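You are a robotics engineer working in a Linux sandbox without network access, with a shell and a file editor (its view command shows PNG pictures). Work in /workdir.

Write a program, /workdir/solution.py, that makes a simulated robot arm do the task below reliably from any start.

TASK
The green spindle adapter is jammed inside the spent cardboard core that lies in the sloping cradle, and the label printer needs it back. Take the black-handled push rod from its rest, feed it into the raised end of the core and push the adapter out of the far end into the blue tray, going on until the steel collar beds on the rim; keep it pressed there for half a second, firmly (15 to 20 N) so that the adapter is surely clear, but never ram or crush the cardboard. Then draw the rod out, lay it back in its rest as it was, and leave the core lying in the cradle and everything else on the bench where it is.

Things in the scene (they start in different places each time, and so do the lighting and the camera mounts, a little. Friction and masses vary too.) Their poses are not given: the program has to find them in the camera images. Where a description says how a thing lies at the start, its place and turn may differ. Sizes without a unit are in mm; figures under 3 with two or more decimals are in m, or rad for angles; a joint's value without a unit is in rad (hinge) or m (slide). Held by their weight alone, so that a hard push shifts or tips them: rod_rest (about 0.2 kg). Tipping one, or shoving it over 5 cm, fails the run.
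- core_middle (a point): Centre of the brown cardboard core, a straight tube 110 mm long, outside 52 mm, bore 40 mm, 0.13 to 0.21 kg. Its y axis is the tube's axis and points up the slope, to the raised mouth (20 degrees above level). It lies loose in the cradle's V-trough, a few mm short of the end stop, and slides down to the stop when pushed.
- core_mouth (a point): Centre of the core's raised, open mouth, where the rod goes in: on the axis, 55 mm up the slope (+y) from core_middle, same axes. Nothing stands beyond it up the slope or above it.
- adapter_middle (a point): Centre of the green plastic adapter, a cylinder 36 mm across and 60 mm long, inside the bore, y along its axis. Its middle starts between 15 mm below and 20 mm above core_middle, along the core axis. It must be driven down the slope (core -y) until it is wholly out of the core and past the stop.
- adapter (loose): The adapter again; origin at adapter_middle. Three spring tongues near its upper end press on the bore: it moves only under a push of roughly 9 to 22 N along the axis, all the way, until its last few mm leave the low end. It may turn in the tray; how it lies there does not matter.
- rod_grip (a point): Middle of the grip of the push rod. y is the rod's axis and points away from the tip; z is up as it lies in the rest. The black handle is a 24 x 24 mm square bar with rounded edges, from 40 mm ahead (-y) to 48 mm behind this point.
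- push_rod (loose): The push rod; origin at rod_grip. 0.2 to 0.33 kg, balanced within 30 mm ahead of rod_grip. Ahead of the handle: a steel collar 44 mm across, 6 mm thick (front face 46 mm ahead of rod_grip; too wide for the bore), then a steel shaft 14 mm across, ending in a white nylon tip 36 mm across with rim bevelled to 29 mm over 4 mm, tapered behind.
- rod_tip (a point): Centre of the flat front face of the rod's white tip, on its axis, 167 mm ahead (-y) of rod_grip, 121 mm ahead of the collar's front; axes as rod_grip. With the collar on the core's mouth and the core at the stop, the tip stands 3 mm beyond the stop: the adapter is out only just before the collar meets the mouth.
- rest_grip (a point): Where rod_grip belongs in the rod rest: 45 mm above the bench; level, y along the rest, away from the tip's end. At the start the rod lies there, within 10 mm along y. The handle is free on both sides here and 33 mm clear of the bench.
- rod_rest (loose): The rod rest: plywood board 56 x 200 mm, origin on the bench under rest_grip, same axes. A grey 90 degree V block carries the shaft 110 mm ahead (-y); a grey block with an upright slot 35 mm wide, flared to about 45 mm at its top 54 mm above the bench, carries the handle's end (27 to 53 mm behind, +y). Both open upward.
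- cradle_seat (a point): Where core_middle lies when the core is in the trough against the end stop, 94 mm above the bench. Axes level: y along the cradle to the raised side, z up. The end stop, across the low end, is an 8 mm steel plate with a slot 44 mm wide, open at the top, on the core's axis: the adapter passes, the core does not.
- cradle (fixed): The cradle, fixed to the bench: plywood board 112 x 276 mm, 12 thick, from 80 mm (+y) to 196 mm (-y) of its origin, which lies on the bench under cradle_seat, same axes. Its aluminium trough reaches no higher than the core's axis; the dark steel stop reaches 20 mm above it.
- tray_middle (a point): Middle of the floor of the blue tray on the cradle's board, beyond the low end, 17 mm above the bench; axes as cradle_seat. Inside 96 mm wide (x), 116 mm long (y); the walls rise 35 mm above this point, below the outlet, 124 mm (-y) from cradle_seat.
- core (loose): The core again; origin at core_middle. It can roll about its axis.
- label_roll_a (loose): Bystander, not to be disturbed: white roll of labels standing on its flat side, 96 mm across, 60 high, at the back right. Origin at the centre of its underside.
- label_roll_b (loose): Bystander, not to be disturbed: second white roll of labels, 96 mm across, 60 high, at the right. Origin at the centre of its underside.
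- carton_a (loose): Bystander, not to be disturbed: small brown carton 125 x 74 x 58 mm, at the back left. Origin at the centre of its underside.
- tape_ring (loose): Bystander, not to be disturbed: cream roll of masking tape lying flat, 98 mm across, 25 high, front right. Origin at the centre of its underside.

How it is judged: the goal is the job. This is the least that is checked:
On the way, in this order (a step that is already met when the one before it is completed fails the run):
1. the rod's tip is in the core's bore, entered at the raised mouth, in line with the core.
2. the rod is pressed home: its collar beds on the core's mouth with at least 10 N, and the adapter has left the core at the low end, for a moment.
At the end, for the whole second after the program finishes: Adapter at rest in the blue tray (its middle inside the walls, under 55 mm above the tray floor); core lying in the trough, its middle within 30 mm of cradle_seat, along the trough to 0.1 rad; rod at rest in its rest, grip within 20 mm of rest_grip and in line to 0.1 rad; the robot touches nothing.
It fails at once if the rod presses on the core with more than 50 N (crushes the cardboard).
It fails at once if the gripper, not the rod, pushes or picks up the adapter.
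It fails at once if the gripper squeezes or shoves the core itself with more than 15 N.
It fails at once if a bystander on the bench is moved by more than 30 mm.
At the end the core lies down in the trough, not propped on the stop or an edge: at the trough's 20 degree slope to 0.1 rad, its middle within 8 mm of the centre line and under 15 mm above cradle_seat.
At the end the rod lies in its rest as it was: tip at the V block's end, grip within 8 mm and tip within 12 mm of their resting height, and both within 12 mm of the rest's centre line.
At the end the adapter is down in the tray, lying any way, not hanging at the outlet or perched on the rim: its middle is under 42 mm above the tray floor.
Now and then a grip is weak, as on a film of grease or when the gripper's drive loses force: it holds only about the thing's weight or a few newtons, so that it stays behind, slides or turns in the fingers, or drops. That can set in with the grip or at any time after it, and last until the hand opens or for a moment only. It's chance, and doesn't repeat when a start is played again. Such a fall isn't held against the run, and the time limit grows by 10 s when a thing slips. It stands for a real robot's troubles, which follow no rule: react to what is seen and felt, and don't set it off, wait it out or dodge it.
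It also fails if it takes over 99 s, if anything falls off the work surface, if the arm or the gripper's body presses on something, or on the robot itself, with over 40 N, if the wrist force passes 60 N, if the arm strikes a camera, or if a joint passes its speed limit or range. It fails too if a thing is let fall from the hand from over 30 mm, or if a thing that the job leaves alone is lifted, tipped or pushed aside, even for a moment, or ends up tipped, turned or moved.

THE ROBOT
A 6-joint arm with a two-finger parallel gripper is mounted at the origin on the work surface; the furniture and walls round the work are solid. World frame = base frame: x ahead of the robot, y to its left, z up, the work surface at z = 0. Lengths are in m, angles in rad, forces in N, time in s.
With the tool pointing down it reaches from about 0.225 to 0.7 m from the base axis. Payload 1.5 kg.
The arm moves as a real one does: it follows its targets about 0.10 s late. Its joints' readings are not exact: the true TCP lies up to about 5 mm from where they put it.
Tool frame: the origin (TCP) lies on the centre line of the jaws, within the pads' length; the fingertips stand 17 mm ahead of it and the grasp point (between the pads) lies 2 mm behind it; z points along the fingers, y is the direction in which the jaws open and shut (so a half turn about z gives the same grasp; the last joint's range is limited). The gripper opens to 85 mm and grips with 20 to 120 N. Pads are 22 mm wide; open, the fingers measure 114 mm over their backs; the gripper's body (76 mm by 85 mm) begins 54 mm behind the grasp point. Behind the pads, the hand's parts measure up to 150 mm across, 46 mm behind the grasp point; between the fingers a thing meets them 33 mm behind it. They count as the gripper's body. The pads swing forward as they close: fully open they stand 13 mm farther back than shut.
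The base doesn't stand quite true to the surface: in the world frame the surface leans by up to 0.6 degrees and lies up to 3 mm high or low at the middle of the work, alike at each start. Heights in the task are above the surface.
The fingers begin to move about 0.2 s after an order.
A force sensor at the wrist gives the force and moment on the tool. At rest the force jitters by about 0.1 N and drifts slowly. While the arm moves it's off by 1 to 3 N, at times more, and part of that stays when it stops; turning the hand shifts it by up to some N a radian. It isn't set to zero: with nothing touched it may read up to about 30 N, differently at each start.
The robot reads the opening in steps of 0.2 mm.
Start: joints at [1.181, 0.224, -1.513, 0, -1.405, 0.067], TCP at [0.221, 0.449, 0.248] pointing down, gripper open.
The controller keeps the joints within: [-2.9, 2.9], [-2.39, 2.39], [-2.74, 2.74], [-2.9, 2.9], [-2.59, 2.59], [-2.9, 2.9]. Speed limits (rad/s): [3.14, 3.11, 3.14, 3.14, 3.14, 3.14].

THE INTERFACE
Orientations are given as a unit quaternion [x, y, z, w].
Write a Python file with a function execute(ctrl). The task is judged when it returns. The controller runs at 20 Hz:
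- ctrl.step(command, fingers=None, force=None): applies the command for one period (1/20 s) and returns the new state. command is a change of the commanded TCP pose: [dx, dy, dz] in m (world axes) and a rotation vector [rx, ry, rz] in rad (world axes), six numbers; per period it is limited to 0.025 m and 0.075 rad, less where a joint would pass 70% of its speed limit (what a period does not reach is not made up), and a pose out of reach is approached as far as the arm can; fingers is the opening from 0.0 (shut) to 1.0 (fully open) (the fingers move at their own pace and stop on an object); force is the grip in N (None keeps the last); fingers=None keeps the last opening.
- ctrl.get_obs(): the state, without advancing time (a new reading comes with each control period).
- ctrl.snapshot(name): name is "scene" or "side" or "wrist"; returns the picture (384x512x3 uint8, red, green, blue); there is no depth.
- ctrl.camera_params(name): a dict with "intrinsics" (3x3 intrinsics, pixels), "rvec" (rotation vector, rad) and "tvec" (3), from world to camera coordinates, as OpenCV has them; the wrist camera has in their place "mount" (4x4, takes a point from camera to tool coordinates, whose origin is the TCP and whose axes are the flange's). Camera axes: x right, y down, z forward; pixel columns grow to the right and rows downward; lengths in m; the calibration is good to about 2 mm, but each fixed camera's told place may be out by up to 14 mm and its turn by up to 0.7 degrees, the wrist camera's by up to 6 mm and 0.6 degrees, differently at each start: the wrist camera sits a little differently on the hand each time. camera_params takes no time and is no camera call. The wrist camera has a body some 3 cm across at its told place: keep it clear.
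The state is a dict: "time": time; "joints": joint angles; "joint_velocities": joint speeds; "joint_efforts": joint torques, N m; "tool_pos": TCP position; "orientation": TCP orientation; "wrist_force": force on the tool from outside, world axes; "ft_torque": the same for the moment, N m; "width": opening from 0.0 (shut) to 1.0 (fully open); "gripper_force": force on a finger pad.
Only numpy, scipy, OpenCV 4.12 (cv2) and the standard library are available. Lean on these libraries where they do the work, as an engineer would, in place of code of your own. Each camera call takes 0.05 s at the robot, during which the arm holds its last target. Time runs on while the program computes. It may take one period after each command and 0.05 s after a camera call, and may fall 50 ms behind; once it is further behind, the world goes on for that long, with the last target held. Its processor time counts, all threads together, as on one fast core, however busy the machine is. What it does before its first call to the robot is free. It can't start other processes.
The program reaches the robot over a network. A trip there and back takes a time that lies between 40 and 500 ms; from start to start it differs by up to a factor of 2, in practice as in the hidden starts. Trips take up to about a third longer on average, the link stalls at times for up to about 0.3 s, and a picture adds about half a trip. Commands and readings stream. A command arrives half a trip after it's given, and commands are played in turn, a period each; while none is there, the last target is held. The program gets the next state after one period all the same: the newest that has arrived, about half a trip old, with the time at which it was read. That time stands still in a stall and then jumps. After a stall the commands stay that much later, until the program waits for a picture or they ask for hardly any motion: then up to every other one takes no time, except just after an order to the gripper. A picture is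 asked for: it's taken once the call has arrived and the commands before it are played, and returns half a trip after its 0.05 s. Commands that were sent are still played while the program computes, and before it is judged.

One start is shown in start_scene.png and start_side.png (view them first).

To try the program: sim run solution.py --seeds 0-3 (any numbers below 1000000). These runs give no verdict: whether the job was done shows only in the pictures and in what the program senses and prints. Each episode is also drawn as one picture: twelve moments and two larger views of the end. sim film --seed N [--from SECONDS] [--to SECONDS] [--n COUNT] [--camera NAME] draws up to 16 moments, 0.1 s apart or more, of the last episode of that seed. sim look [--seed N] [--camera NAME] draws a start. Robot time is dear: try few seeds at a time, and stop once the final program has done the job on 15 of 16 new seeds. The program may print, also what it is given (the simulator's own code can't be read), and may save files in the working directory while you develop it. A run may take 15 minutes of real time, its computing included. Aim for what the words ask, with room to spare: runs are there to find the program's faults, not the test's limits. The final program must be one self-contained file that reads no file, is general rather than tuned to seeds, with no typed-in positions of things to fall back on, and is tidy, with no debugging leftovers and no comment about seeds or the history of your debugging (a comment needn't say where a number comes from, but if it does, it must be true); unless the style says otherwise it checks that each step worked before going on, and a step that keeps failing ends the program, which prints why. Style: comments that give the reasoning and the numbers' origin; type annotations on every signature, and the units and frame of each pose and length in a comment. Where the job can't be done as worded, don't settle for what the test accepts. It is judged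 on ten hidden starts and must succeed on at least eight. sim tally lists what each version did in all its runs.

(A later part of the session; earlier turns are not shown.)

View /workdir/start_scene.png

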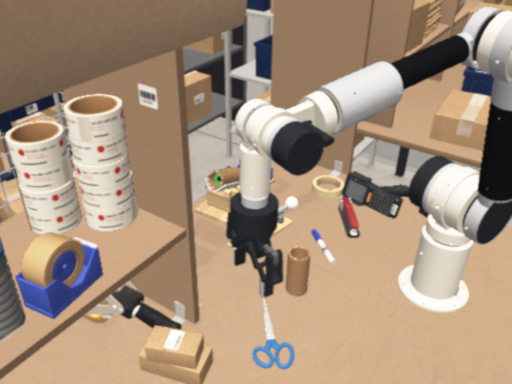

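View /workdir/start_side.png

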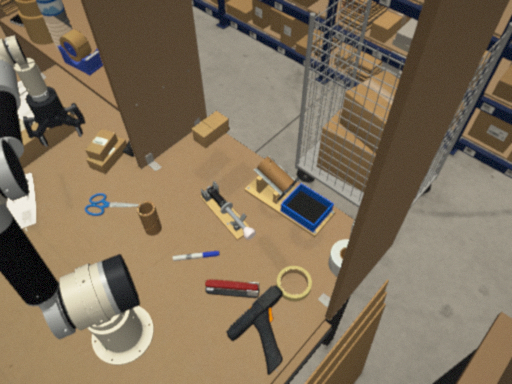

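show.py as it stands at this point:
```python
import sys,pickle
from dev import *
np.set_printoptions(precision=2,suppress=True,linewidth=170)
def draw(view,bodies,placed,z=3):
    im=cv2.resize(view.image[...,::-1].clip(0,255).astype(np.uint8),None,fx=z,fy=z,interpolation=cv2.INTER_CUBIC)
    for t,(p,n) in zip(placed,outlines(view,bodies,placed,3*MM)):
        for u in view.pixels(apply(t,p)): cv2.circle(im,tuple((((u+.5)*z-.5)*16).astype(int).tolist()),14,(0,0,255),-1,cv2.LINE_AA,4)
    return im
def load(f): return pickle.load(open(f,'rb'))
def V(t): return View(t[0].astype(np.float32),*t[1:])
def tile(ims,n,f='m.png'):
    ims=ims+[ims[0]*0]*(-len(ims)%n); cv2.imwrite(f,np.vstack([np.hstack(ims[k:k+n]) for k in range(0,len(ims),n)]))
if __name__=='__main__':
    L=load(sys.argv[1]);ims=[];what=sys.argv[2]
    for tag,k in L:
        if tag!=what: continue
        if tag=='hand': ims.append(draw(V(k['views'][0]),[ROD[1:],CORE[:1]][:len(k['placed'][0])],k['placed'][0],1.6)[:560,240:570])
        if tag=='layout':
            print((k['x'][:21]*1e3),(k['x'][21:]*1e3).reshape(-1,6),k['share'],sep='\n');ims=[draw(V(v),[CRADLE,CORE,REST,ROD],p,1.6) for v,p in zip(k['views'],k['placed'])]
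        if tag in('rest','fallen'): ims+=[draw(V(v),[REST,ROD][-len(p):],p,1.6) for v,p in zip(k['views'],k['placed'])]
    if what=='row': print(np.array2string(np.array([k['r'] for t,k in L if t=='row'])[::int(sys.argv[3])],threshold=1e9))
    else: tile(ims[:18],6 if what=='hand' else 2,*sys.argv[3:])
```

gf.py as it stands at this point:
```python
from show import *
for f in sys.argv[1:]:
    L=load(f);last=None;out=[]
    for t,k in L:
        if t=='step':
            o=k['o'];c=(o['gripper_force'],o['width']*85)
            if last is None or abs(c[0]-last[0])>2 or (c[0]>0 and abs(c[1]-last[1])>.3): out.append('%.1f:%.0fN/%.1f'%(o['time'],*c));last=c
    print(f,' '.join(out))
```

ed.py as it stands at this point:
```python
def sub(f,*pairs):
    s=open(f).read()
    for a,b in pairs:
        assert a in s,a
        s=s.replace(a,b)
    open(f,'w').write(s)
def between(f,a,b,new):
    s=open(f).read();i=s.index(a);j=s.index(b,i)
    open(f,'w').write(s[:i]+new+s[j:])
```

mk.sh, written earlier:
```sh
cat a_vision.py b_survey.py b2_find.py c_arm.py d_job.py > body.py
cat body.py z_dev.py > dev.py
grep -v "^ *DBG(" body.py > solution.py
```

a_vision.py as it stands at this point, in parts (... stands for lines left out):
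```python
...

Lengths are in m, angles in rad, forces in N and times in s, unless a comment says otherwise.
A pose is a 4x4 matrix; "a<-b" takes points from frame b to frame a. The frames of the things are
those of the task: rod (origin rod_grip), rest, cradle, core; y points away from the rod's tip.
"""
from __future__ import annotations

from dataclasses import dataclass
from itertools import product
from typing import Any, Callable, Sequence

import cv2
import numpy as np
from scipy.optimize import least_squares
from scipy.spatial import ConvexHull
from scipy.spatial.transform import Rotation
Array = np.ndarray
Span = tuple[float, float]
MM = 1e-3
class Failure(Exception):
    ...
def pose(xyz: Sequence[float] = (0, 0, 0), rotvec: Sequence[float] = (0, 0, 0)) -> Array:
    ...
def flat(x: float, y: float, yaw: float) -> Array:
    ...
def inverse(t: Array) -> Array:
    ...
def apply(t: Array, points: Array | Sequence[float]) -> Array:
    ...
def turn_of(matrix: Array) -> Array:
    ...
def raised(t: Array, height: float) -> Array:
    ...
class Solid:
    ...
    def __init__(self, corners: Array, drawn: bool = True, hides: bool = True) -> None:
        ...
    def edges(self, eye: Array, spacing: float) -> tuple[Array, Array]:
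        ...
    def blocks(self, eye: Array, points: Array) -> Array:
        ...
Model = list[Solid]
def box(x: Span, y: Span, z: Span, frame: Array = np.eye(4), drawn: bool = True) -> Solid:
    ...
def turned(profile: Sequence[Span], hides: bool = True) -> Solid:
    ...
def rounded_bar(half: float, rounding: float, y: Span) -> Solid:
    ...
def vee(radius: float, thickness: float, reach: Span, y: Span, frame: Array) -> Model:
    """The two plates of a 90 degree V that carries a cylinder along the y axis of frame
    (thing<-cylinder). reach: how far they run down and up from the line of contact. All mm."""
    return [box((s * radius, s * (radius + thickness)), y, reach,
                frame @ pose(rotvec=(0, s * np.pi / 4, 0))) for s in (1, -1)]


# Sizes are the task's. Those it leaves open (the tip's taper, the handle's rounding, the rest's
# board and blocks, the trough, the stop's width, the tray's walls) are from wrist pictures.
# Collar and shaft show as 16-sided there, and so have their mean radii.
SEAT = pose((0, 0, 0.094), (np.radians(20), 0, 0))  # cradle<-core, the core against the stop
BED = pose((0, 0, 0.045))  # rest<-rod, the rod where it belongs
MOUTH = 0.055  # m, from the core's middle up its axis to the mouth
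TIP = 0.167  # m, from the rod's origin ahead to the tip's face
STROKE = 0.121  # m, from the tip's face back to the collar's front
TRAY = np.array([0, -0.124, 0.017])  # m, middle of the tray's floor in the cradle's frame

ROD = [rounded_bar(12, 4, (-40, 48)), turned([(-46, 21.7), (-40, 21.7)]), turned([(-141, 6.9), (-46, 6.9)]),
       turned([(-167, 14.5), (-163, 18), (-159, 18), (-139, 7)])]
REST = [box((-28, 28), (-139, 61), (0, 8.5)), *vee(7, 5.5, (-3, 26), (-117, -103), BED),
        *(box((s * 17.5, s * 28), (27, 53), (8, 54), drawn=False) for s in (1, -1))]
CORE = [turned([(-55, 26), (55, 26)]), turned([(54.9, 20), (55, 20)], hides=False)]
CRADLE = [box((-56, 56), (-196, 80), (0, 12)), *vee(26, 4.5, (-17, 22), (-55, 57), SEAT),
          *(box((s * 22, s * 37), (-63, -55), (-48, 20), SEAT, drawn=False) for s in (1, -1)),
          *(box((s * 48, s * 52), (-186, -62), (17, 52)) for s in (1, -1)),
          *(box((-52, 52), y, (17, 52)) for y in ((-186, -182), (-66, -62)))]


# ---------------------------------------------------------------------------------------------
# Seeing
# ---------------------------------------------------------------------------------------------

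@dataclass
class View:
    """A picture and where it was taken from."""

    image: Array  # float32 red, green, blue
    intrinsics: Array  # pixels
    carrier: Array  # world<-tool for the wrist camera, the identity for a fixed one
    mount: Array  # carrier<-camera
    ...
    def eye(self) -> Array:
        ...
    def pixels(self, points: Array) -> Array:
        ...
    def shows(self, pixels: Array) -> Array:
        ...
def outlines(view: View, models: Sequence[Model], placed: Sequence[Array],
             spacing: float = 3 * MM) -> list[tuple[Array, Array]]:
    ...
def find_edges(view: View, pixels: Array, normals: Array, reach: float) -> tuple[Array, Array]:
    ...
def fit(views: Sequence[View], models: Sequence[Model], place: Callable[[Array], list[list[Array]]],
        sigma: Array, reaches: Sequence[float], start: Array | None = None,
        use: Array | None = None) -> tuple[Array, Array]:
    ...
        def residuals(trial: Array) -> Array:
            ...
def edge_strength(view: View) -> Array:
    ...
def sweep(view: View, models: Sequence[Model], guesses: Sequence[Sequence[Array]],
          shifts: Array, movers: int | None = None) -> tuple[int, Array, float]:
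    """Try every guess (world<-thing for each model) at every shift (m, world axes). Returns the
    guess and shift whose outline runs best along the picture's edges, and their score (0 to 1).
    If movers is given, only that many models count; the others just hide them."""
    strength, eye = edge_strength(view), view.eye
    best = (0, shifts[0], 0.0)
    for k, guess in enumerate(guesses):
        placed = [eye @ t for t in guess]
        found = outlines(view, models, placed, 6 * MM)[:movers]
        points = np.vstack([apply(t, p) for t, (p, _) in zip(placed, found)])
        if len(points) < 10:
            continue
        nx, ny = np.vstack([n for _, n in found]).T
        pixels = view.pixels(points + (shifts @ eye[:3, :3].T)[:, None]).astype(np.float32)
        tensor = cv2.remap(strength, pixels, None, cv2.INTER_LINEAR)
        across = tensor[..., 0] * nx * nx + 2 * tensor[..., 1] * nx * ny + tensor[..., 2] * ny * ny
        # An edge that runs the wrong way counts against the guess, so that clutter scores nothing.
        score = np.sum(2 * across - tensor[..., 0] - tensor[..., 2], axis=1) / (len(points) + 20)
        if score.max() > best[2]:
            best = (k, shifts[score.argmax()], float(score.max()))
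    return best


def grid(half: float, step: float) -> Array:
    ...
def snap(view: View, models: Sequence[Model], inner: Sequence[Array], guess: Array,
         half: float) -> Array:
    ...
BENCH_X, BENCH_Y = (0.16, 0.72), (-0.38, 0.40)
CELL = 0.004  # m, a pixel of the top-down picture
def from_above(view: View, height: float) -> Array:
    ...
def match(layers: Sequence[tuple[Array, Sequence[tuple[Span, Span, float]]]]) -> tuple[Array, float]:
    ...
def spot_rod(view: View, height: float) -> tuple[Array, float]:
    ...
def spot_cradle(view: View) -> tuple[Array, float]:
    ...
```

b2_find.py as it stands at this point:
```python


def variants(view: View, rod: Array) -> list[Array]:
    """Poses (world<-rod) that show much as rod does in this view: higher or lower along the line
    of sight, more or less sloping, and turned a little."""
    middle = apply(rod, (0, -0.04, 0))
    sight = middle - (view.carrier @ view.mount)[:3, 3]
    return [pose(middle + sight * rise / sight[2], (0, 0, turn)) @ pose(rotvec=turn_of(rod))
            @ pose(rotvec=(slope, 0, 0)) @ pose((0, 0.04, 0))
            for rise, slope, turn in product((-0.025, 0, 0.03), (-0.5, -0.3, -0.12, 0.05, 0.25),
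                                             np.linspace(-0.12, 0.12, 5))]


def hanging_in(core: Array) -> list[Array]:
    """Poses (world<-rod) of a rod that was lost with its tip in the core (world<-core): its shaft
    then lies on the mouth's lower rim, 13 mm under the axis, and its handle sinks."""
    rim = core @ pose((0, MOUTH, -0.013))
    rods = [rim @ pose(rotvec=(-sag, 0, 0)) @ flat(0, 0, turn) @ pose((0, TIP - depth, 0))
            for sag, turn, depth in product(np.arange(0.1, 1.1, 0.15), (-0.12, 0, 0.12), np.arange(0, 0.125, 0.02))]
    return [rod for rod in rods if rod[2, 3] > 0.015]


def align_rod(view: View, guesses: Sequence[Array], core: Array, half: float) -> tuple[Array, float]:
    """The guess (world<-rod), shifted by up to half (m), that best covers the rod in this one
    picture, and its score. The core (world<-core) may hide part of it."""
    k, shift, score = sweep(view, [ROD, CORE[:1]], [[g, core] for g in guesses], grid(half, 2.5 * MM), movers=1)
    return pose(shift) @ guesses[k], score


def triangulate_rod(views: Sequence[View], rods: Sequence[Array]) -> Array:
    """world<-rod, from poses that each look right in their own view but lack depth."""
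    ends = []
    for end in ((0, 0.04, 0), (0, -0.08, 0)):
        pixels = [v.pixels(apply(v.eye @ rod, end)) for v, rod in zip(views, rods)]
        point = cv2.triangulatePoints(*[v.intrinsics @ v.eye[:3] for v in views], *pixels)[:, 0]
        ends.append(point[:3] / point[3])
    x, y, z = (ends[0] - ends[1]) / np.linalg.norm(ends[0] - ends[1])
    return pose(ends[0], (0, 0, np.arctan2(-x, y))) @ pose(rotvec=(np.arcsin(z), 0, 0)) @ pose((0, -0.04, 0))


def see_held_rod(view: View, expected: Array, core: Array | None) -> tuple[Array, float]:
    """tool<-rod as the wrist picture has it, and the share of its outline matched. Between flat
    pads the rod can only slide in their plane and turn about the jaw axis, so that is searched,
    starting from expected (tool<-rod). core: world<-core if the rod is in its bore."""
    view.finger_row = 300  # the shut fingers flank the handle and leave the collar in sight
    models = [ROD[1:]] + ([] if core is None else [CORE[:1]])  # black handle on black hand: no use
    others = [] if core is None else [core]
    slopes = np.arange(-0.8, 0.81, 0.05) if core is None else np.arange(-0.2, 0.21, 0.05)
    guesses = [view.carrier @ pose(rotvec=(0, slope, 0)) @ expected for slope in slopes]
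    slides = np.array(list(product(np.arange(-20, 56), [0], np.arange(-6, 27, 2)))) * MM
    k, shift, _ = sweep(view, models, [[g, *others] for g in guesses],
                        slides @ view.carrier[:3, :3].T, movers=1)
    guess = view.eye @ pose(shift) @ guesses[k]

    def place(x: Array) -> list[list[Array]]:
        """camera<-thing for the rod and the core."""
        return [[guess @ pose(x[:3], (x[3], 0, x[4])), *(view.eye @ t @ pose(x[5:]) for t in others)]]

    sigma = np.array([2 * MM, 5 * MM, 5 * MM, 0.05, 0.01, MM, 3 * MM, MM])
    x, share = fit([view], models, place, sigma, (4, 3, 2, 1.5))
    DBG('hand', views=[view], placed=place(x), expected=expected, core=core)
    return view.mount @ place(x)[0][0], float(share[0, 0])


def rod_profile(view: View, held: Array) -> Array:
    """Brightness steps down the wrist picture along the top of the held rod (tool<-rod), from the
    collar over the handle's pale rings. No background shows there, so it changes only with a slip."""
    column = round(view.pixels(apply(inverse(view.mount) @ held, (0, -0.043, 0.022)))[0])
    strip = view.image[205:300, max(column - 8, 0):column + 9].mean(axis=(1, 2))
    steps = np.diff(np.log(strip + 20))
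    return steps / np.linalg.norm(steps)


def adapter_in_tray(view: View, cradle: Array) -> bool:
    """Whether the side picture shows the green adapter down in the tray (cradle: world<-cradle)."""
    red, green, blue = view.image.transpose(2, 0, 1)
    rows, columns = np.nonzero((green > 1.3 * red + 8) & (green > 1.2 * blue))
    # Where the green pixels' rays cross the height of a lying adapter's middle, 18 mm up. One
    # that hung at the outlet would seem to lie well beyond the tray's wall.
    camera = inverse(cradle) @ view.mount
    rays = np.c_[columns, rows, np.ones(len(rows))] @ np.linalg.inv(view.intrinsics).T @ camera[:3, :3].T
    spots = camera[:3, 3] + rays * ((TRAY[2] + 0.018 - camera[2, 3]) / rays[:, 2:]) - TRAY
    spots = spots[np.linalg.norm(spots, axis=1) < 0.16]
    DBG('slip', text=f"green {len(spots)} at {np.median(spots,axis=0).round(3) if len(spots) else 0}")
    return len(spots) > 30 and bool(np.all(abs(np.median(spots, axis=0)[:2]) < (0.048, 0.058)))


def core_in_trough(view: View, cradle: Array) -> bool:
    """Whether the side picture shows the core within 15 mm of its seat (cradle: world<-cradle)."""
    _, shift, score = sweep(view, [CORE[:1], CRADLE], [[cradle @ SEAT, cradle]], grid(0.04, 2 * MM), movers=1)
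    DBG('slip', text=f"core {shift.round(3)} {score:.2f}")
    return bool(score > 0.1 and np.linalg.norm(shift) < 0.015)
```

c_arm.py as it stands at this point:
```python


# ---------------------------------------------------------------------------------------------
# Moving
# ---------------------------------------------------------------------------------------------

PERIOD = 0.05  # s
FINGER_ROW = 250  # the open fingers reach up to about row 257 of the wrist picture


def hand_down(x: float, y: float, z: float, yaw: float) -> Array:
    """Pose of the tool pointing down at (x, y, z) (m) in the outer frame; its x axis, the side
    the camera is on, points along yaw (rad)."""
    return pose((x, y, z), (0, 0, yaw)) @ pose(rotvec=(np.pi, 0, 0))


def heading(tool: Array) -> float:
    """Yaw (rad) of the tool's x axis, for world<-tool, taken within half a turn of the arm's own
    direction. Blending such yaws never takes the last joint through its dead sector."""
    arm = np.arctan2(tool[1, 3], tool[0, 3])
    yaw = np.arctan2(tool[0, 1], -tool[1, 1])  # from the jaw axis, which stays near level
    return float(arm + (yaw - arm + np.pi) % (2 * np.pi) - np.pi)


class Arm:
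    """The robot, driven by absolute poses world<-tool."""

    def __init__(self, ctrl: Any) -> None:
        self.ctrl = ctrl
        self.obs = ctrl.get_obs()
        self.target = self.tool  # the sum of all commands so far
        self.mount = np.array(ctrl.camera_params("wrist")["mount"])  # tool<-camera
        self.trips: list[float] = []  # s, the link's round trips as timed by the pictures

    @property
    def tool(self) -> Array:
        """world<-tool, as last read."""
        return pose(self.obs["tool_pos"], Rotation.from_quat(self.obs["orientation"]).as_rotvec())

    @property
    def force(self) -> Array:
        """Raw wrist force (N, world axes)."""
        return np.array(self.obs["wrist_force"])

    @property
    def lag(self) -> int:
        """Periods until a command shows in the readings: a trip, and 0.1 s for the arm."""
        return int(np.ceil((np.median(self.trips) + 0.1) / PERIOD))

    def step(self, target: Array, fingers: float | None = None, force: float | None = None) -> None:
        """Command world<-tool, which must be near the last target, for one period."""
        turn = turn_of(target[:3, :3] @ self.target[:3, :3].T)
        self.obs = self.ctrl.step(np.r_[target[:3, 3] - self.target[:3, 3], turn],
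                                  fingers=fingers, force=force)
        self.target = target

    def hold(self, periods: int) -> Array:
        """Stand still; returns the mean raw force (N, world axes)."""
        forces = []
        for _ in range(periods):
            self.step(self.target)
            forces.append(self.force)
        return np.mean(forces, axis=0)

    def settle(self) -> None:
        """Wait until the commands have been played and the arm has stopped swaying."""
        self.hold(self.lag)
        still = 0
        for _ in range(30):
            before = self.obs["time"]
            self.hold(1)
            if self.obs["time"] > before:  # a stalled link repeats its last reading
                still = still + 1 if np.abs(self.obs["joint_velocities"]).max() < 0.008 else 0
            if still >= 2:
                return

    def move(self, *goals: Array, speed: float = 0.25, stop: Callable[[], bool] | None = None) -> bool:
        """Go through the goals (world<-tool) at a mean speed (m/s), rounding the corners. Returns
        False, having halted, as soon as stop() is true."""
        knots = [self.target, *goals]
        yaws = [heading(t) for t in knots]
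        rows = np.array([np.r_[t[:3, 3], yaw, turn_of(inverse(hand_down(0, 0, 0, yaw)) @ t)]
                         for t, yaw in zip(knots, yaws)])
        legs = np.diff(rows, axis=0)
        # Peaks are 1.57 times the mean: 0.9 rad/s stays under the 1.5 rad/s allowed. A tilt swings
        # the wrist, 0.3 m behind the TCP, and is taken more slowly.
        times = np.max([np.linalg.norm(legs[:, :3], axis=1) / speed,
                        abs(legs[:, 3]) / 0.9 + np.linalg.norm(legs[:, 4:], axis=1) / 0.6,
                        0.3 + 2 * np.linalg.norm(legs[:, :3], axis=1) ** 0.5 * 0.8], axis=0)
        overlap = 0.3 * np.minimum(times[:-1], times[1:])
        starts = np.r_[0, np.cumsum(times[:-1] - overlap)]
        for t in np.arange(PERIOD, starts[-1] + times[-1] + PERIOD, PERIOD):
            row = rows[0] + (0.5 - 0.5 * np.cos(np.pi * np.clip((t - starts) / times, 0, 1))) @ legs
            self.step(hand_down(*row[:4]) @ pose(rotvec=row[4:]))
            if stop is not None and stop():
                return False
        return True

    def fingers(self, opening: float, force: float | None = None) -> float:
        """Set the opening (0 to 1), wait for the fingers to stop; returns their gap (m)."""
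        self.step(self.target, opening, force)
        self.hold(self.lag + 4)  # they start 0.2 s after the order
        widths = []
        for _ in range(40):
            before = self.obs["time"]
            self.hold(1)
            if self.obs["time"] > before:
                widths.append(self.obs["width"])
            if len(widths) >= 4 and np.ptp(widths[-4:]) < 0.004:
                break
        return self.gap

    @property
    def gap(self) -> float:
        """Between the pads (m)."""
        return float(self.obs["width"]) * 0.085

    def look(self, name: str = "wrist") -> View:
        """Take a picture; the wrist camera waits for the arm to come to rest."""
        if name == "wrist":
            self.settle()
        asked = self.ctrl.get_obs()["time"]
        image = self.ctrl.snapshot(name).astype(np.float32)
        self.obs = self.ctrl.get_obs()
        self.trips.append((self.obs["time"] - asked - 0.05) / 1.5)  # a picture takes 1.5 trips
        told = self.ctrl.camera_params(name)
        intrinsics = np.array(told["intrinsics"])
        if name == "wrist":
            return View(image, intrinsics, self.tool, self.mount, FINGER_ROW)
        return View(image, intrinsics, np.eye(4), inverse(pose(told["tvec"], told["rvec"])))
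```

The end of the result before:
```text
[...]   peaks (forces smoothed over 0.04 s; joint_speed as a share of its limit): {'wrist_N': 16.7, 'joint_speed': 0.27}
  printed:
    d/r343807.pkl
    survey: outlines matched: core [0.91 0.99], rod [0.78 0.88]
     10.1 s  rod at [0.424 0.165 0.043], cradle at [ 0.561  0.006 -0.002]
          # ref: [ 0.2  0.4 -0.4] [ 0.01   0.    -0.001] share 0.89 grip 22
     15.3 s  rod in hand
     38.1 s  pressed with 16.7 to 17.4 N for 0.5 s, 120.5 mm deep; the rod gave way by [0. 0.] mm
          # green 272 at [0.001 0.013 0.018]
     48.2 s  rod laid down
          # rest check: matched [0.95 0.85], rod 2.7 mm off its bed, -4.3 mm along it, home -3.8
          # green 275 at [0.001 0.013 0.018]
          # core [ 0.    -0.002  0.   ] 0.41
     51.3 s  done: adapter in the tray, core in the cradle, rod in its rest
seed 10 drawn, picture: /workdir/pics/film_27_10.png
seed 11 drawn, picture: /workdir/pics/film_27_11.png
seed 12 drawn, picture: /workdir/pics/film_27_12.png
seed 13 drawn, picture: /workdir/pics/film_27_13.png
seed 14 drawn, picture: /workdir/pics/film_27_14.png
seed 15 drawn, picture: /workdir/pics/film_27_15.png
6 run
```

```bash
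cd /workdir; python3 show.py d/r339504.pkl layout; python3 - <<'E'
from show import *
L=load('d/r350961.pkl');ims=[]
for t,k in L:
    if t=='hand': ims.append(draw(V(k['views'][0]),[ROD[1:],CORE[:1]][:len(k['placed'][0])],k['placed'][0],1.3))
    if t in('fallen','rest'): ims+=[draw(V(v),[REST,ROD][-len(p):],p,1.3) for v,p in zip(k['views'],k['placed'])]
ims+=[cv2.resize(k['im'][...,::-1],None,fx=1.3,fy=1.3) for t,k in L if t=='snap' and k['n']=='wrist' and 53<k['o']['time']<62][::2]
tile(ims[:9],3,'m2.png')
E
```

View /workdir/m.png

View /workdir/m2.png

```text
[-0.45 -3.98  0.61  1.92 -6.38 -2.92 -9.66 -5.85 10.46  3.08  0.75  0.33 -0.3   0.67  1.35 12.11 -0.03 -7.14  0.07 -0.18  1.8 ]
[[-0.33 -0.28 -0.54  0.96 -0.93 -0.23]
 [ 0.43  0.17  0.51 -0.81  1.04  0.55]
 [-0.39 -0.56 -0.14 -0.14 -0.18 -0.3 ]
 [ 0.35  0.67  0.2   0.17  0.08 -0.05]]
[[0.78 0.91 0.64 0.75]
 [0.85 0.86 0.   0.  ]
 [0.73 0.8  0.77 0.38]
 [0.78 0.79 0.86 0.91]]
```

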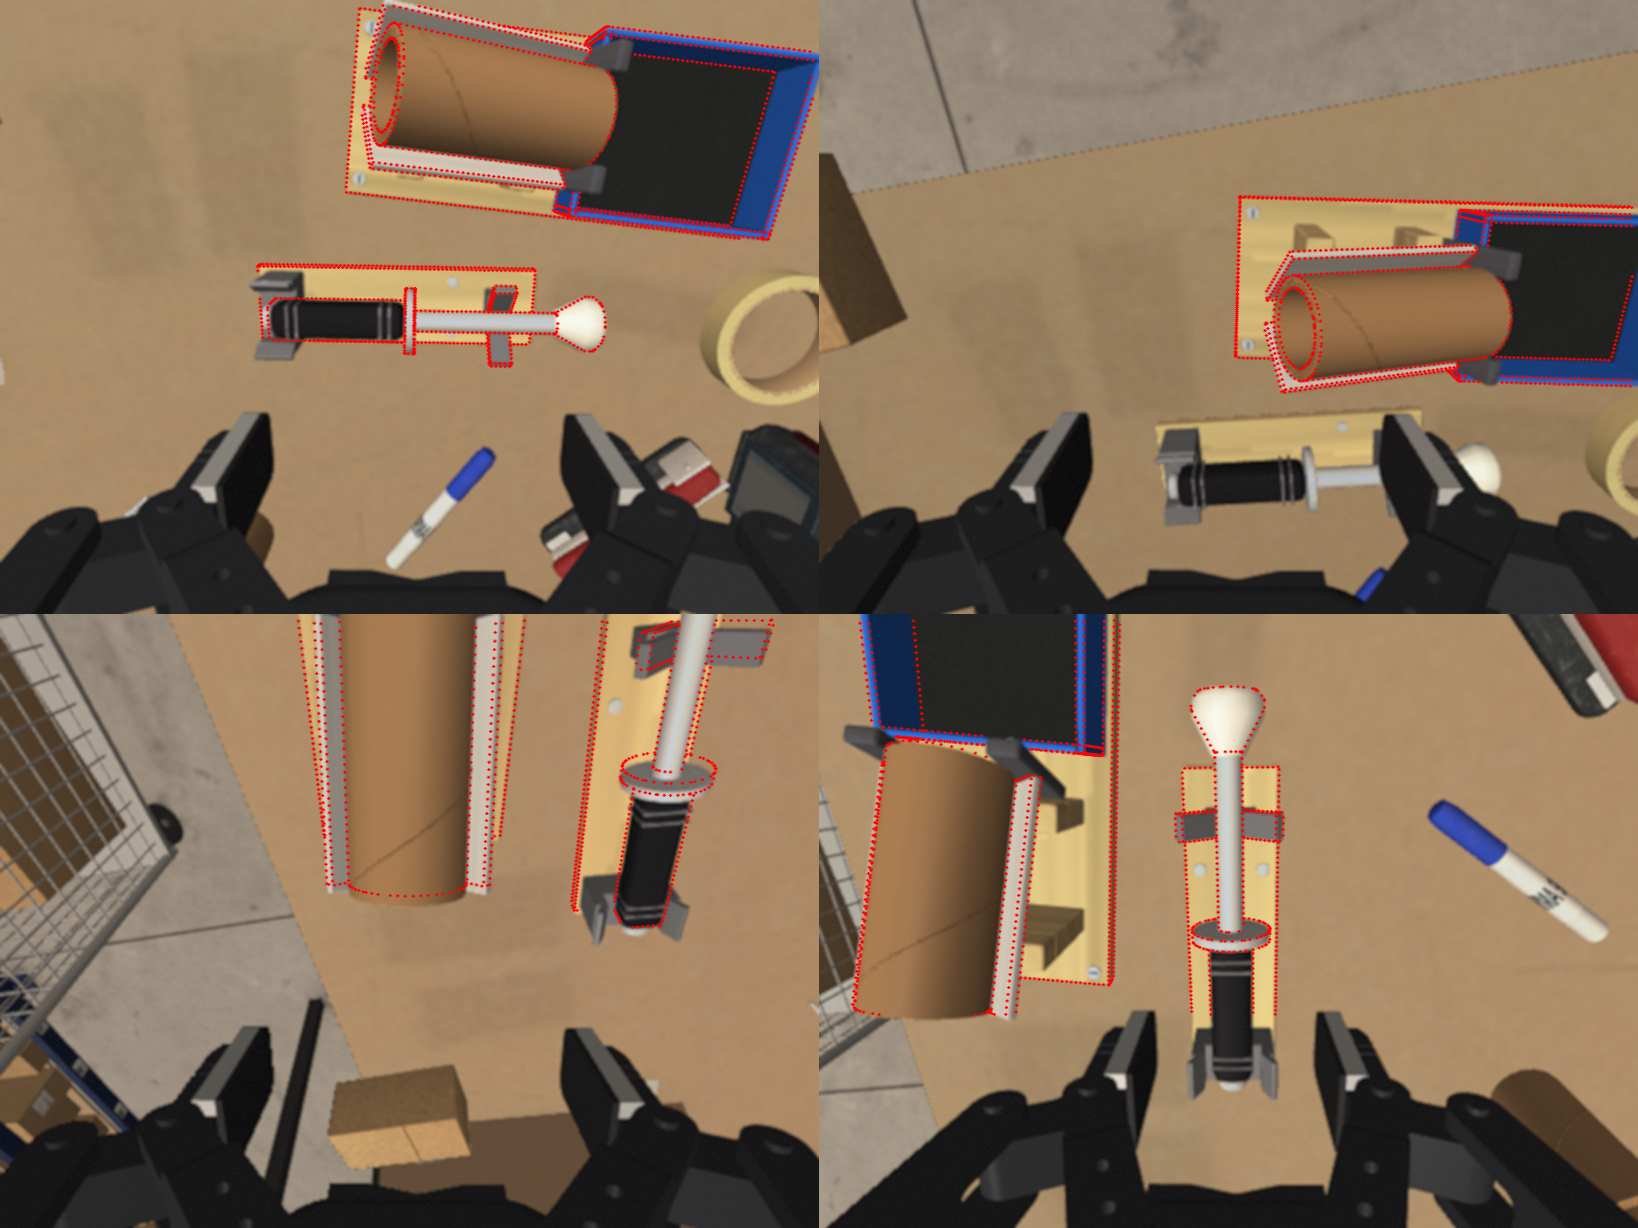

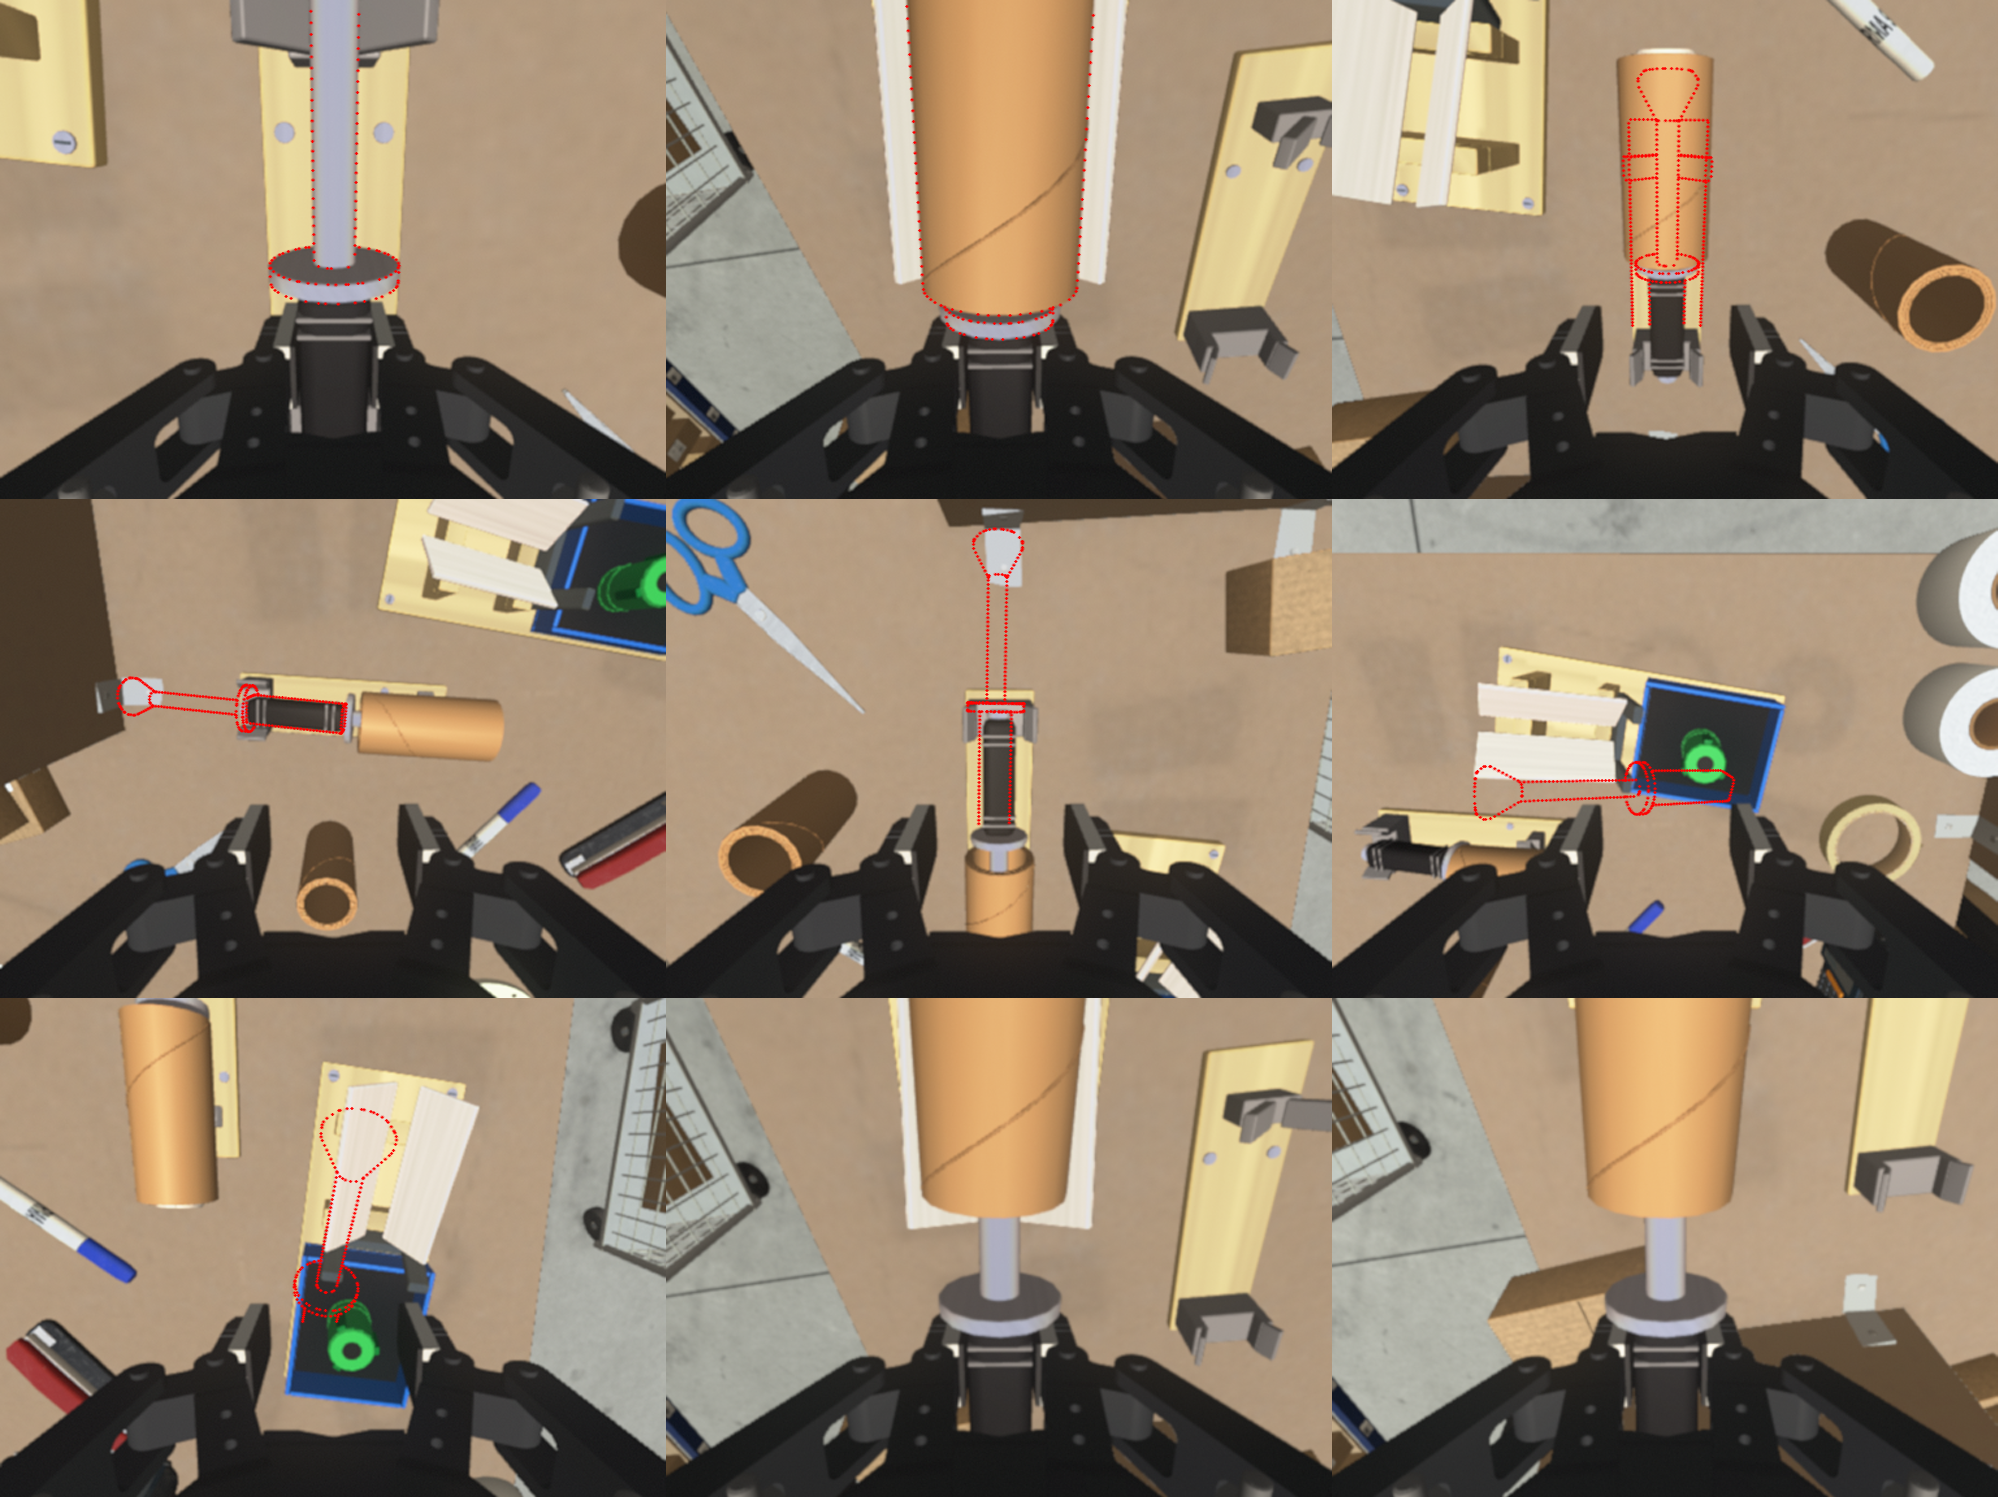

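```bash
cd /workdir; python3 gf.py d/r350961.pkl; python3 - <<'E'
from show import *
import glob
L=load('d/r350961.pkl');r=np.array([k['r'] for t,k in L if t=='row']);print(r[(r[:,0]>36)&(r[:,0]<49)][::9]);print(r[(r[:,0]>44.2)&(r[:,0]<48)])
for f in sorted(glob.glob('d/r3*.pkl')):
    r=np.array([k['r'] for t,k in load(f) if t=='row'])
    if len(r)<300: continue
    i=np.argmax(r[:,2]>112);j=r[:,1].argmax();w=r[j:];w=w[(w[:,2]<100)&(w[:,2]>15)]
    print(f,'aside at 112',r[i,3:5],'at press',r[j,3:5],'adapter',r[(r[:,2]>70)&(r[:,2]<100)&(r[:,0]<r[j,0]),5:8].mean(0),'withdraw load',w[:,5:8].mean(0) if len(w) else 0)
E
```

```text
d/r350961.pkl 0.8:0N/85.0 13.5:9N/23.8 13.6:21N/23.5 15.3:101N/22.3 25.6:13N/23.8 25.7:7N/23.8 25.7:5N/23.8 31.7:3N/23.8 35.7:5N/23.8 43.3:7N/23.8 44.7:8N/26.3 44.8:9N/32.5 44.8:9N/33.0 45.5:10N/30.7 45.5:63N/22.8 45.6:98N/22.3 45.7:106N/22.3 45.8:49N/23.3 45.8:27N/23.5 45.9:23N/23.5 46.4:18N/23.5 47.0:100N/22.1 63.3:0N/25.5
[[ 36.01 125.65 121.3    0.    -0.01   0.26  11.48   0.69   5.17]
 [ 36.48 126.65 122.26   0.    -0.01   0.68  12.17   1.     5.2 ]
 [ 36.92 127.65 123.     0.    -0.     0.13  12.22   1.25   5.39]
 [ 37.48 128.55 124.13   0.    -0.     0.38  12.19   1.17   5.5 ]
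 [ 37.92 129.46 124.84   0.     0.    -0.25  11.39   1.25   5.26]
 [ 38.35 130.49 125.87   0.     0.12   0.57  11.49   1.72   5.31]
 [ 38.83 131.47 127.07   0.     0.29  -0.11  12.02   1.78   5.32]
 [ 39.27 132.52 128.14   0.     0.33   0.29  11.69   0.27   5.1 ]
 [ 39.72 133.54 129.13   0.     0.33   0.82  12.45   0.64   5.29]
 [ 40.17 134.46 129.9    0.     0.33  -0.16  12.69   1.21   5.38]
 [ 40.67 135.45 130.94   0.     0.42   0.34  12.35   1.56   5.4 ]
 [ 41.12 136.39 131.94   0.     0.45   0.32  12.03   1.17   5.39]
 [ 41.58 137.32 132.63   0.     0.56   0.03  11.85   2.11   5.43]
 [ 42.02 138.31 133.75   0.     0.68   0.1   12.17   1.53   5.26]
 [ 42.47 139.33 134.84   0.     0.78   0.22  12.3    1.64   5.26]
 [ 42.91 140.23 135.26   0.     0.83   0.65  13.83   1.4    6.27]
 [ 43.36 140.77 135.32   0.     0.83   0.57  15.26   0.96   7.36]
 [ 43.83 141.04 135.33   0.     0.83   1.28  16.46   0.85   7.61]
 [ 44.27 141.16 135.34   0.     0.83   0.49  17.05   0.87   8.19]
 [ 46.3  116.88 121.05  -0.11   0.84  -1.13  15.52   1.68  21.26]]
[[ 44.22 141.15 135.33   0.     0.83   0.48  17.07   0.99   8.19]
 [ 44.27 141.16 135.34   0.     0.83   0.49  17.05   0.87   8.19]
 [ 44.33 141.17 135.29   0.     0.83   0.72  17.11   0.94   8.19]
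 [ 45.97 125.63 121.03  -0.     0.83  -1.88  16.04   1.43  21.93]
 [ 46.02 124.38 121.01  -0.02   0.83  -1.9   15.87   1.25  21.84]
 [ 46.05 123.13 121.04  -0.04   0.83  -1.79  16.19   1.55  21.84]
 [ 46.12 121.88 121.01  -0.06   0.84  -1.89  16.12   1.22  21.83]
 [ 46.17 120.63 121.02  -0.08   0.84  -1.64  16.13   1.22  21.83]
 [ 46.23 119.38 121.02  -0.08   0.84  -1.86  16.02   1.48  21.71]
 [ 46.27 118.13 121.04  -0.1    0.84  -1.63  15.63   1.66  21.41]
 [ 46.3  116.88 121.05  -0.11   0.84  -1.13  15.52   1.68  21.26]
 [ 46.37 115.63 120.96  -0.11   0.85   0.65   8.64   2.97  18.34]
 [ 46.42 114.38 120.9   -0.11   0.93   0.79   5.72   1.31  16.52]]
d/r323660.pkl aside at 112 [ 0.   -0.06] at press [-0.22  2.68] adapter [ 0.34  5.39 -1.16] withdraw load [ 0.04 -0.1  -0.32]
d/r326108.pkl aside at 112 [0. 0.] at press [0.   1.99] adapter [0.54 4.84 0.01] withdraw load [ 0.03 -0.43 -0.18]
d/r333722.pkl aside at 112 [ 0.   -0.25] at press [-0.51  1.52] adapter [-0.23  6.02 -1.4 ] withdraw load [ 0.16 -0.03  0.2 ]
d/r334701.pkl aside at 112 [-0.   -0.71] at press [-1.39  1.2 ] adapter [-0.54  6.83 -1.38] withdraw load [-0.29 -0.23 -0.08]
d/r339504.pkl aside at 112 [0. 0.] at press [-0.23  1.74] adapter [-0.06  6.7   0.56] withdraw load [-0.25  0.15 -0.62]
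d/r343627.pkl aside at 112 [ 0. -0.] at press [-0.05  1.36] adapter [0.5  5.61 0.  ] withdraw load [ 0.07 -0.66 -0.3 ]
d/r343807.pkl aside at 112 [0. 0.] at press [0.   0.03] adapter [ 0.28  5.27 -0.56] withdraw load [ 0.15 -0.29 -0.37]
d/r346673.pkl aside at 112 [ 0.   -0.03] at press [0.   1.65] adapter [ 0.82  4.92 -0.97] withdraw load [ 0.16 -0.15 -0.11]
d/r350961.pkl aside at 112 [ 0.   -0.01] at press [0.   0.83] adapter [-0.33  5.53 -0.55] withdraw load [-0.08 -0.6  -1.97]
d/r352216.pkl aside at 112 [ 0.   -0.02] at press [0.   0.71] adapter [ 0.28  5.07 -0.95] withdraw load [-0.39 -0.   -0.49]
d/r361347.pkl aside at 112 [0.23 1.14] at press [0.23 1.46] adapter [1.18 7.27 1.81] withdraw load [-0.05  0.15 -0.12]
```

```bash
cd /workdir; python3 - <<'E'
from ed import *
f='a_vision.py'
between(f,"        nx, ny = np.vstack([n for _, n in found]).T","        pixels = view.pixels(points + (shifts",'''        normals = np.vstack([n for _, n in found])
        nx, ny = normals.T
        # Edges of each direction get an equal say, or a long thing could slide along itself. The
        # 10 keeps a mere handful of points from deciding.
        weights = np.sum(normals @ np.linalg.inv(normals.T @ normals + 10 * np.eye(2)) * normals, axis=1) / 2
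''')
sub(f,("score = np.sum(2 * across - tensor[..., 0] - tensor[..., 2], axis=1) / (len(points) + 20)","score = (2 * across - tensor[..., 0] - tensor[..., 2]) @ weights"))
f='b2_find.py'
between(f,"def see_held_rod(","def rod_profile(",'''def see_held_rod(view: View, expected: Array) -> tuple[Array, float]:
    """tool<-rod as the wrist picture has it, and the share of its outline matched. Between flat
    pads the rod can only slide in their plane and turn about the jaw axis, so that is searched,
    starting from expected (tool<-rod)."""
    view = replace(view, finger_row=HELD_ROW)
    guesses = [view.carrier @ pose(rotvec=(0, slope, 0)) @ expected for slope in np.linspace(-0.8, 0.8, 33)]
    slides = np.array(list(product(np.arange(-20, 56), [0], np.arange(-6, 27, 2)))) * MM
    k, shift, _ = sweep(view, [HELD_ROD], [[g] for g in guesses], slides @ view.carrier[:3, :3].T)
    guess = view.eye @ pose(shift) @ guesses[k]

    def place(x: Array) -> list[list[Array]]:
        """camera<-rod."""
        return [[guess @ pose(x[:3], (x[3], 0, x[4]))]]

    x, share = fit([view], [HELD_ROD], place, np.array([2 * MM, 5 * MM, 5 * MM, 0.05, 0.01]), (4, 3, 2, 1.5))
    DBG('hand', views=[view], placed=place(x), expected=expected, core=None)
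    return view.mount @ place(x)[0][0], float(share[0, 0])


def see_rod_in_bore(view: View, expected: Array, core: Array) -> tuple[Array, float]:
    """As see_held_rod, for a rod whose tip is in the core (world<-core). The bore keeps the tip on
    its line, so the rod can only slide along that and sag about the tip. Acting on such a measure
    is safe even if it is wrong: the shaft has 13 mm of room, and the core is not lifted."""
    view = replace(view, finger_row=HELD_ROW)
    tip = pose(apply(view.carrier @ expected, (0, -TIP, 0)), turn_of(core))
    sags = np.arange(-0.03, 0.16, 0.015)
    models, back = [HELD_ROD, CORE[:1]], pose((0, TIP, 0))
    slides = np.arange(-48, 21, 4) * MM  # in coarse steps, as they change what the core hides
    guesses = [tip @ pose((0, slide, 0), (-sag, 0, 0)) for slide, sag in product(slides, sags)]
    guesses = [g for g in guesses if apply(inverse(core) @ g, (0, STROKE, 0))[1] > MOUTH - 4 * MM]
    k, shift, _ = sweep(view, models, [[g @ back, core] for g in guesses],
                        np.outer(np.linspace(-2, 2, 9) * MM, core[:3, 1]), movers=1)
    guess = view.eye @ pose(shift) @ guesses[k]

    def place(x: Array) -> list[list[Array]]:
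        """camera<-rod and camera<-core."""
        return [[guess @ pose((0, x[0], 0), (x[1], 0, x[2])) @ back, view.eye @ core @ pose(x[3:])]]

    x, share = fit([view], models, place, np.array([3 * MM, 0.02, 0.01, MM, 3 * MM, MM]), (4, 3, 2, 1.5))
    DBG('hand', views=[view], placed=place(x), expected=expected, core=core)
    return view.mount @ place(x)[0][0], float(share[0, 0])


''')
sub('a_vision.py',("import dataclass","import dataclass, replace"),
("REST = [box(","HELD_ROD = ROD[1:]  # the black handle does not show against the black hand\nREST = [box("),
('''@dataclass
class View''','''FINGER_ROW = 250  # the open fingers reach up to about row 257 of the wrist picture
HELD_ROW = 300  # shut on the handle, they leave the collar in sight further down


@dataclass
class View'''))
sub('c_arm.py',("FINGER_ROW = 250  # the open fingers reach up to about row 257 of the wrist picture\n",""))
E
sh mk.sh; cat > t9.py <<'E'
from show import *
import glob,dev,time
ims=[]
for f in sorted(glob.glob('d/r3*.pkl')):
    L=load(f);k=[k for t,k in L if t=='layout']
    if not k: continue
    k=k[0];views=[V(v) for v in k['views']]
    cr=views[2].carrier@inverse(SEAT@hand_down(0,.085,.085,-np.pi/2));re=views[3].carrier@inverse(hand_down(0,-.055,.18,-np.pi/2))
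    F=lambda t:flat(t[0,3],t[1,3],np.arctan2(t[1,0],t[0,0]))
    l=solve_layout(views,F(cr),F(re));x=dev._LOG[-1][1]['x'];print(f,x[:9]*1e3,'dx',abs(x-k['x'])[[0,1,2,6,17]].max()*1e3,dev._LOG[-1][1]['share'][2])
    # in-bore pictures
    H=[k for t,k in L if t=='hand'];held=H[0]['expected'] if 'expected' in H[0] else inverse(GRASP);core=l[0]@SEAT
    for t,s in L:
        if t=='snap' and s['n']=='wrist':
            o=s['o'];tool=pose(o['tool_pos'],Rotation.from_quat(o['orientation']).as_rotvec());tip=apply(inverse(core)@tool@held,(0,-TIP,0))
            if abs(tip[0])<.01 and abs(tip[2])<.01 and tip[1]<.03 and o['gripper_force']>1:
                v=View(s['im'].astype(np.float32),s['p']['intrinsics'],tool,l[3],250);t0=time.process_time()
                seen,sh=see_rod_in_bore(v,held,core);d=inverse(held)@seen
                print('   depth %.0f'%((MOUTH-tip[1])*1e3),(apply(d,COLLAR)-COLLAR)*1e3,'%.3f sh %.2f t %.2f'%(turn_of(d)[0],sh,time.process_time()-t0))
E
OMP_NUM_THREADS=1 python3 t9.py | grep -v survey
```

```text
d/r323660.pkl [  1.82  -1.06  -7.44   1.78   9.11  -1.75  -4.55 -20.26  13.09] dx 0.022385306991512706 [0.93 1.   0.91 0.71]
   depth 89 [ 0.58 -0.13  0.99] 0.008 sh 0.81 t 0.16
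   depth 89 [0.69 0.07 0.19] 0.001 sh 0.78 t 0.15
   depth 49 [ 0.81 -0.09  1.08] 0.009 sh 0.77 t 0.18
d/r326108.pkl [ -2.19   5.44  -2.79  -0.79   2.03 -11.35  -3.86  -6.76   8.92] dx 0.024876049792764594 [0.98 0.99 0.97 0.46]
   depth 90 [-0.2   0.71 -3.64] -0.030 sh 0.69 t 0.17
   depth 89 [-0.11  0.59 -3.24] -0.026 sh 0.72 t 0.17
   depth 48 [-0.01  0.48 -2.74] -0.022 sh 0.75 t 0.20
d/r333722.pkl [-1.56 -3.26 -5.26 -2.19  0.81 -7.72 -2.82 -6.96 12.44] dx 0.12958249355290866 [0.94 1.   0.82 0.66]
   depth 89 [ 0.44  0.14 -1.15] -0.009 sh 0.71 t 0.17
   depth 121 [0.67 5.09 0.61] 0.005 sh 0.53 t 0.09
   depth 90 [ 0.52  0.19 -1.27] -0.010 sh 0.73 t 0.16
   depth 50 [ 0.59  0.21 -1.35] -0.011 sh 0.76 t 0.20
d/r334701.pkl [ -2.53   1.07  -0.5    3.79   5.65  -2.34  -2.14 -15.26   9.84] dx 0.016845111156447903 [0.98 1.   0.97 0.76]
   depth 90 [-0.13  0.37 -0.98] -0.008 sh 0.67 t 0.16
   depth 89 [-0.04  0.33 -0.79] -0.006 sh 0.72 t 0.17
   depth 73 [  0.48 -58.06  48.55] 0.624 sh 0.31 t 0.19
d/r339504.pkl [-1.32 -2.6  -6.02  1.39 -4.78 -5.09 -2.72 -6.21 10.7 ] dx 6.945269691921994 [0.66 1.   0.89 0.68]
   depth 92 [0.31 0.39 5.25] 0.043 sh 0.64 t 0.15
   depth 91 [0.29 0.25 5.07] 0.041 sh 0.65 t 0.15
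   depth 52 [0.23 0.09 5.48] 0.044 sh 0.68 t 0.19
d/r343627.pkl [-2.24  0.13 -1.46 -5.79 -4.99 -5.35 -1.68 -8.36 10.77] dx 0.008021891379756882 [0.97 1.   0.97 0.61]
   depth 90 [-0.27  0.26 -0.68] -0.005 sh 0.86 t 0.17
   depth 87 [-0.29  0.2  -0.99] -0.008 sh 0.77 t 0.17
   depth 49 [-0.26  0.09 -0.6 ] -0.005 sh 0.79 t 0.21
d/r343807.pkl [  4.25   2.49  -0.38   7.91   6.29  -3.55  -1.91 -14.18  12.1 ] dx 0.009282327980047848 [0.98 0.99 0.88 0.75]
   depth 88 [ 0.02  0.14 -1.01] -0.008 sh 0.75 t 0.17
   depth 88 [ 0.13  0.13 -1.01] -0.008 sh 0.75 t 0.17
   depth 50 [ 0.13  0.12 -0.97] -0.008 sh 0.78 t 0.19
d/r344075.pkl [  3.12  -1.3   -4.24  -1.13   5.66   0.14  -2.19 -11.29  11.2 ] dx 0.24784918695307115 [0.95 1.   0.94 0.77]
   depth 120 [ 0.45  0.86 -5.04] -0.041 sh 0.53 t 0.10
d/r346673.pkl [ -0.75   1.98  -0.04  -0.88   7.04  -4.51  -2.13 -14.92  11.59] dx 0.029760206949147692 [0.97 0.99 0.85 0.71]
   depth 88 [-0.04 -0.55 -0.31] -0.003 sh 0.69 t 0.17
   depth 87 [ 0.02 -0.59 -0.21] -0.002 sh 0.70 t 0.18
   depth 49 [ 0.08 -0.64 -0.01] -0.000 sh 0.78 t 0.19
d/r350961.pkl [ -1.35   2.67  -5.64  -0.42   5.55  -2.31  -4.83 -12.89  12.04] dx 0.023837248354405694 [1.   0.99 0.95 0.7 ]
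   depth 89 [ 0.17 -0.23 -1.57] -0.013 sh 0.69 t 0.16
   depth 129 [ 0.45 13.58 -6.73] -0.054 sh 0.93 t 0.08
d/r352216.pkl [ -1.89   2.61  -2.35   6.3    9.01  -2.77  -2.41 -18.66  11.47] dx 0.04543073868061489 [0.89 1.   0.92 0.72]
   depth 89 [0.24 0.39 1.37] 0.011 sh 0.80 t 0.17
   depth 88 [0.36 0.28 1.52] 0.012 sh 0.88 t 0.18
d/r361347.pkl [ -2.07  -0.74  -4.33  -0.11   5.86  -2.58  -2.65 -16.71  14.71] dx 0.02989219439962932 [0.88 0.97 0.95 0.79]
   depth 89 [-0.39  0.65  0.36] 0.003 sh 0.83 t 0.16
   depth 90 [-0.38  0.41  0.13] 0.001 sh 0.83 t 0.16
   depth 49 [-0.33  0.28  0.71] 0.006 sh 0.86 t 0.20
```

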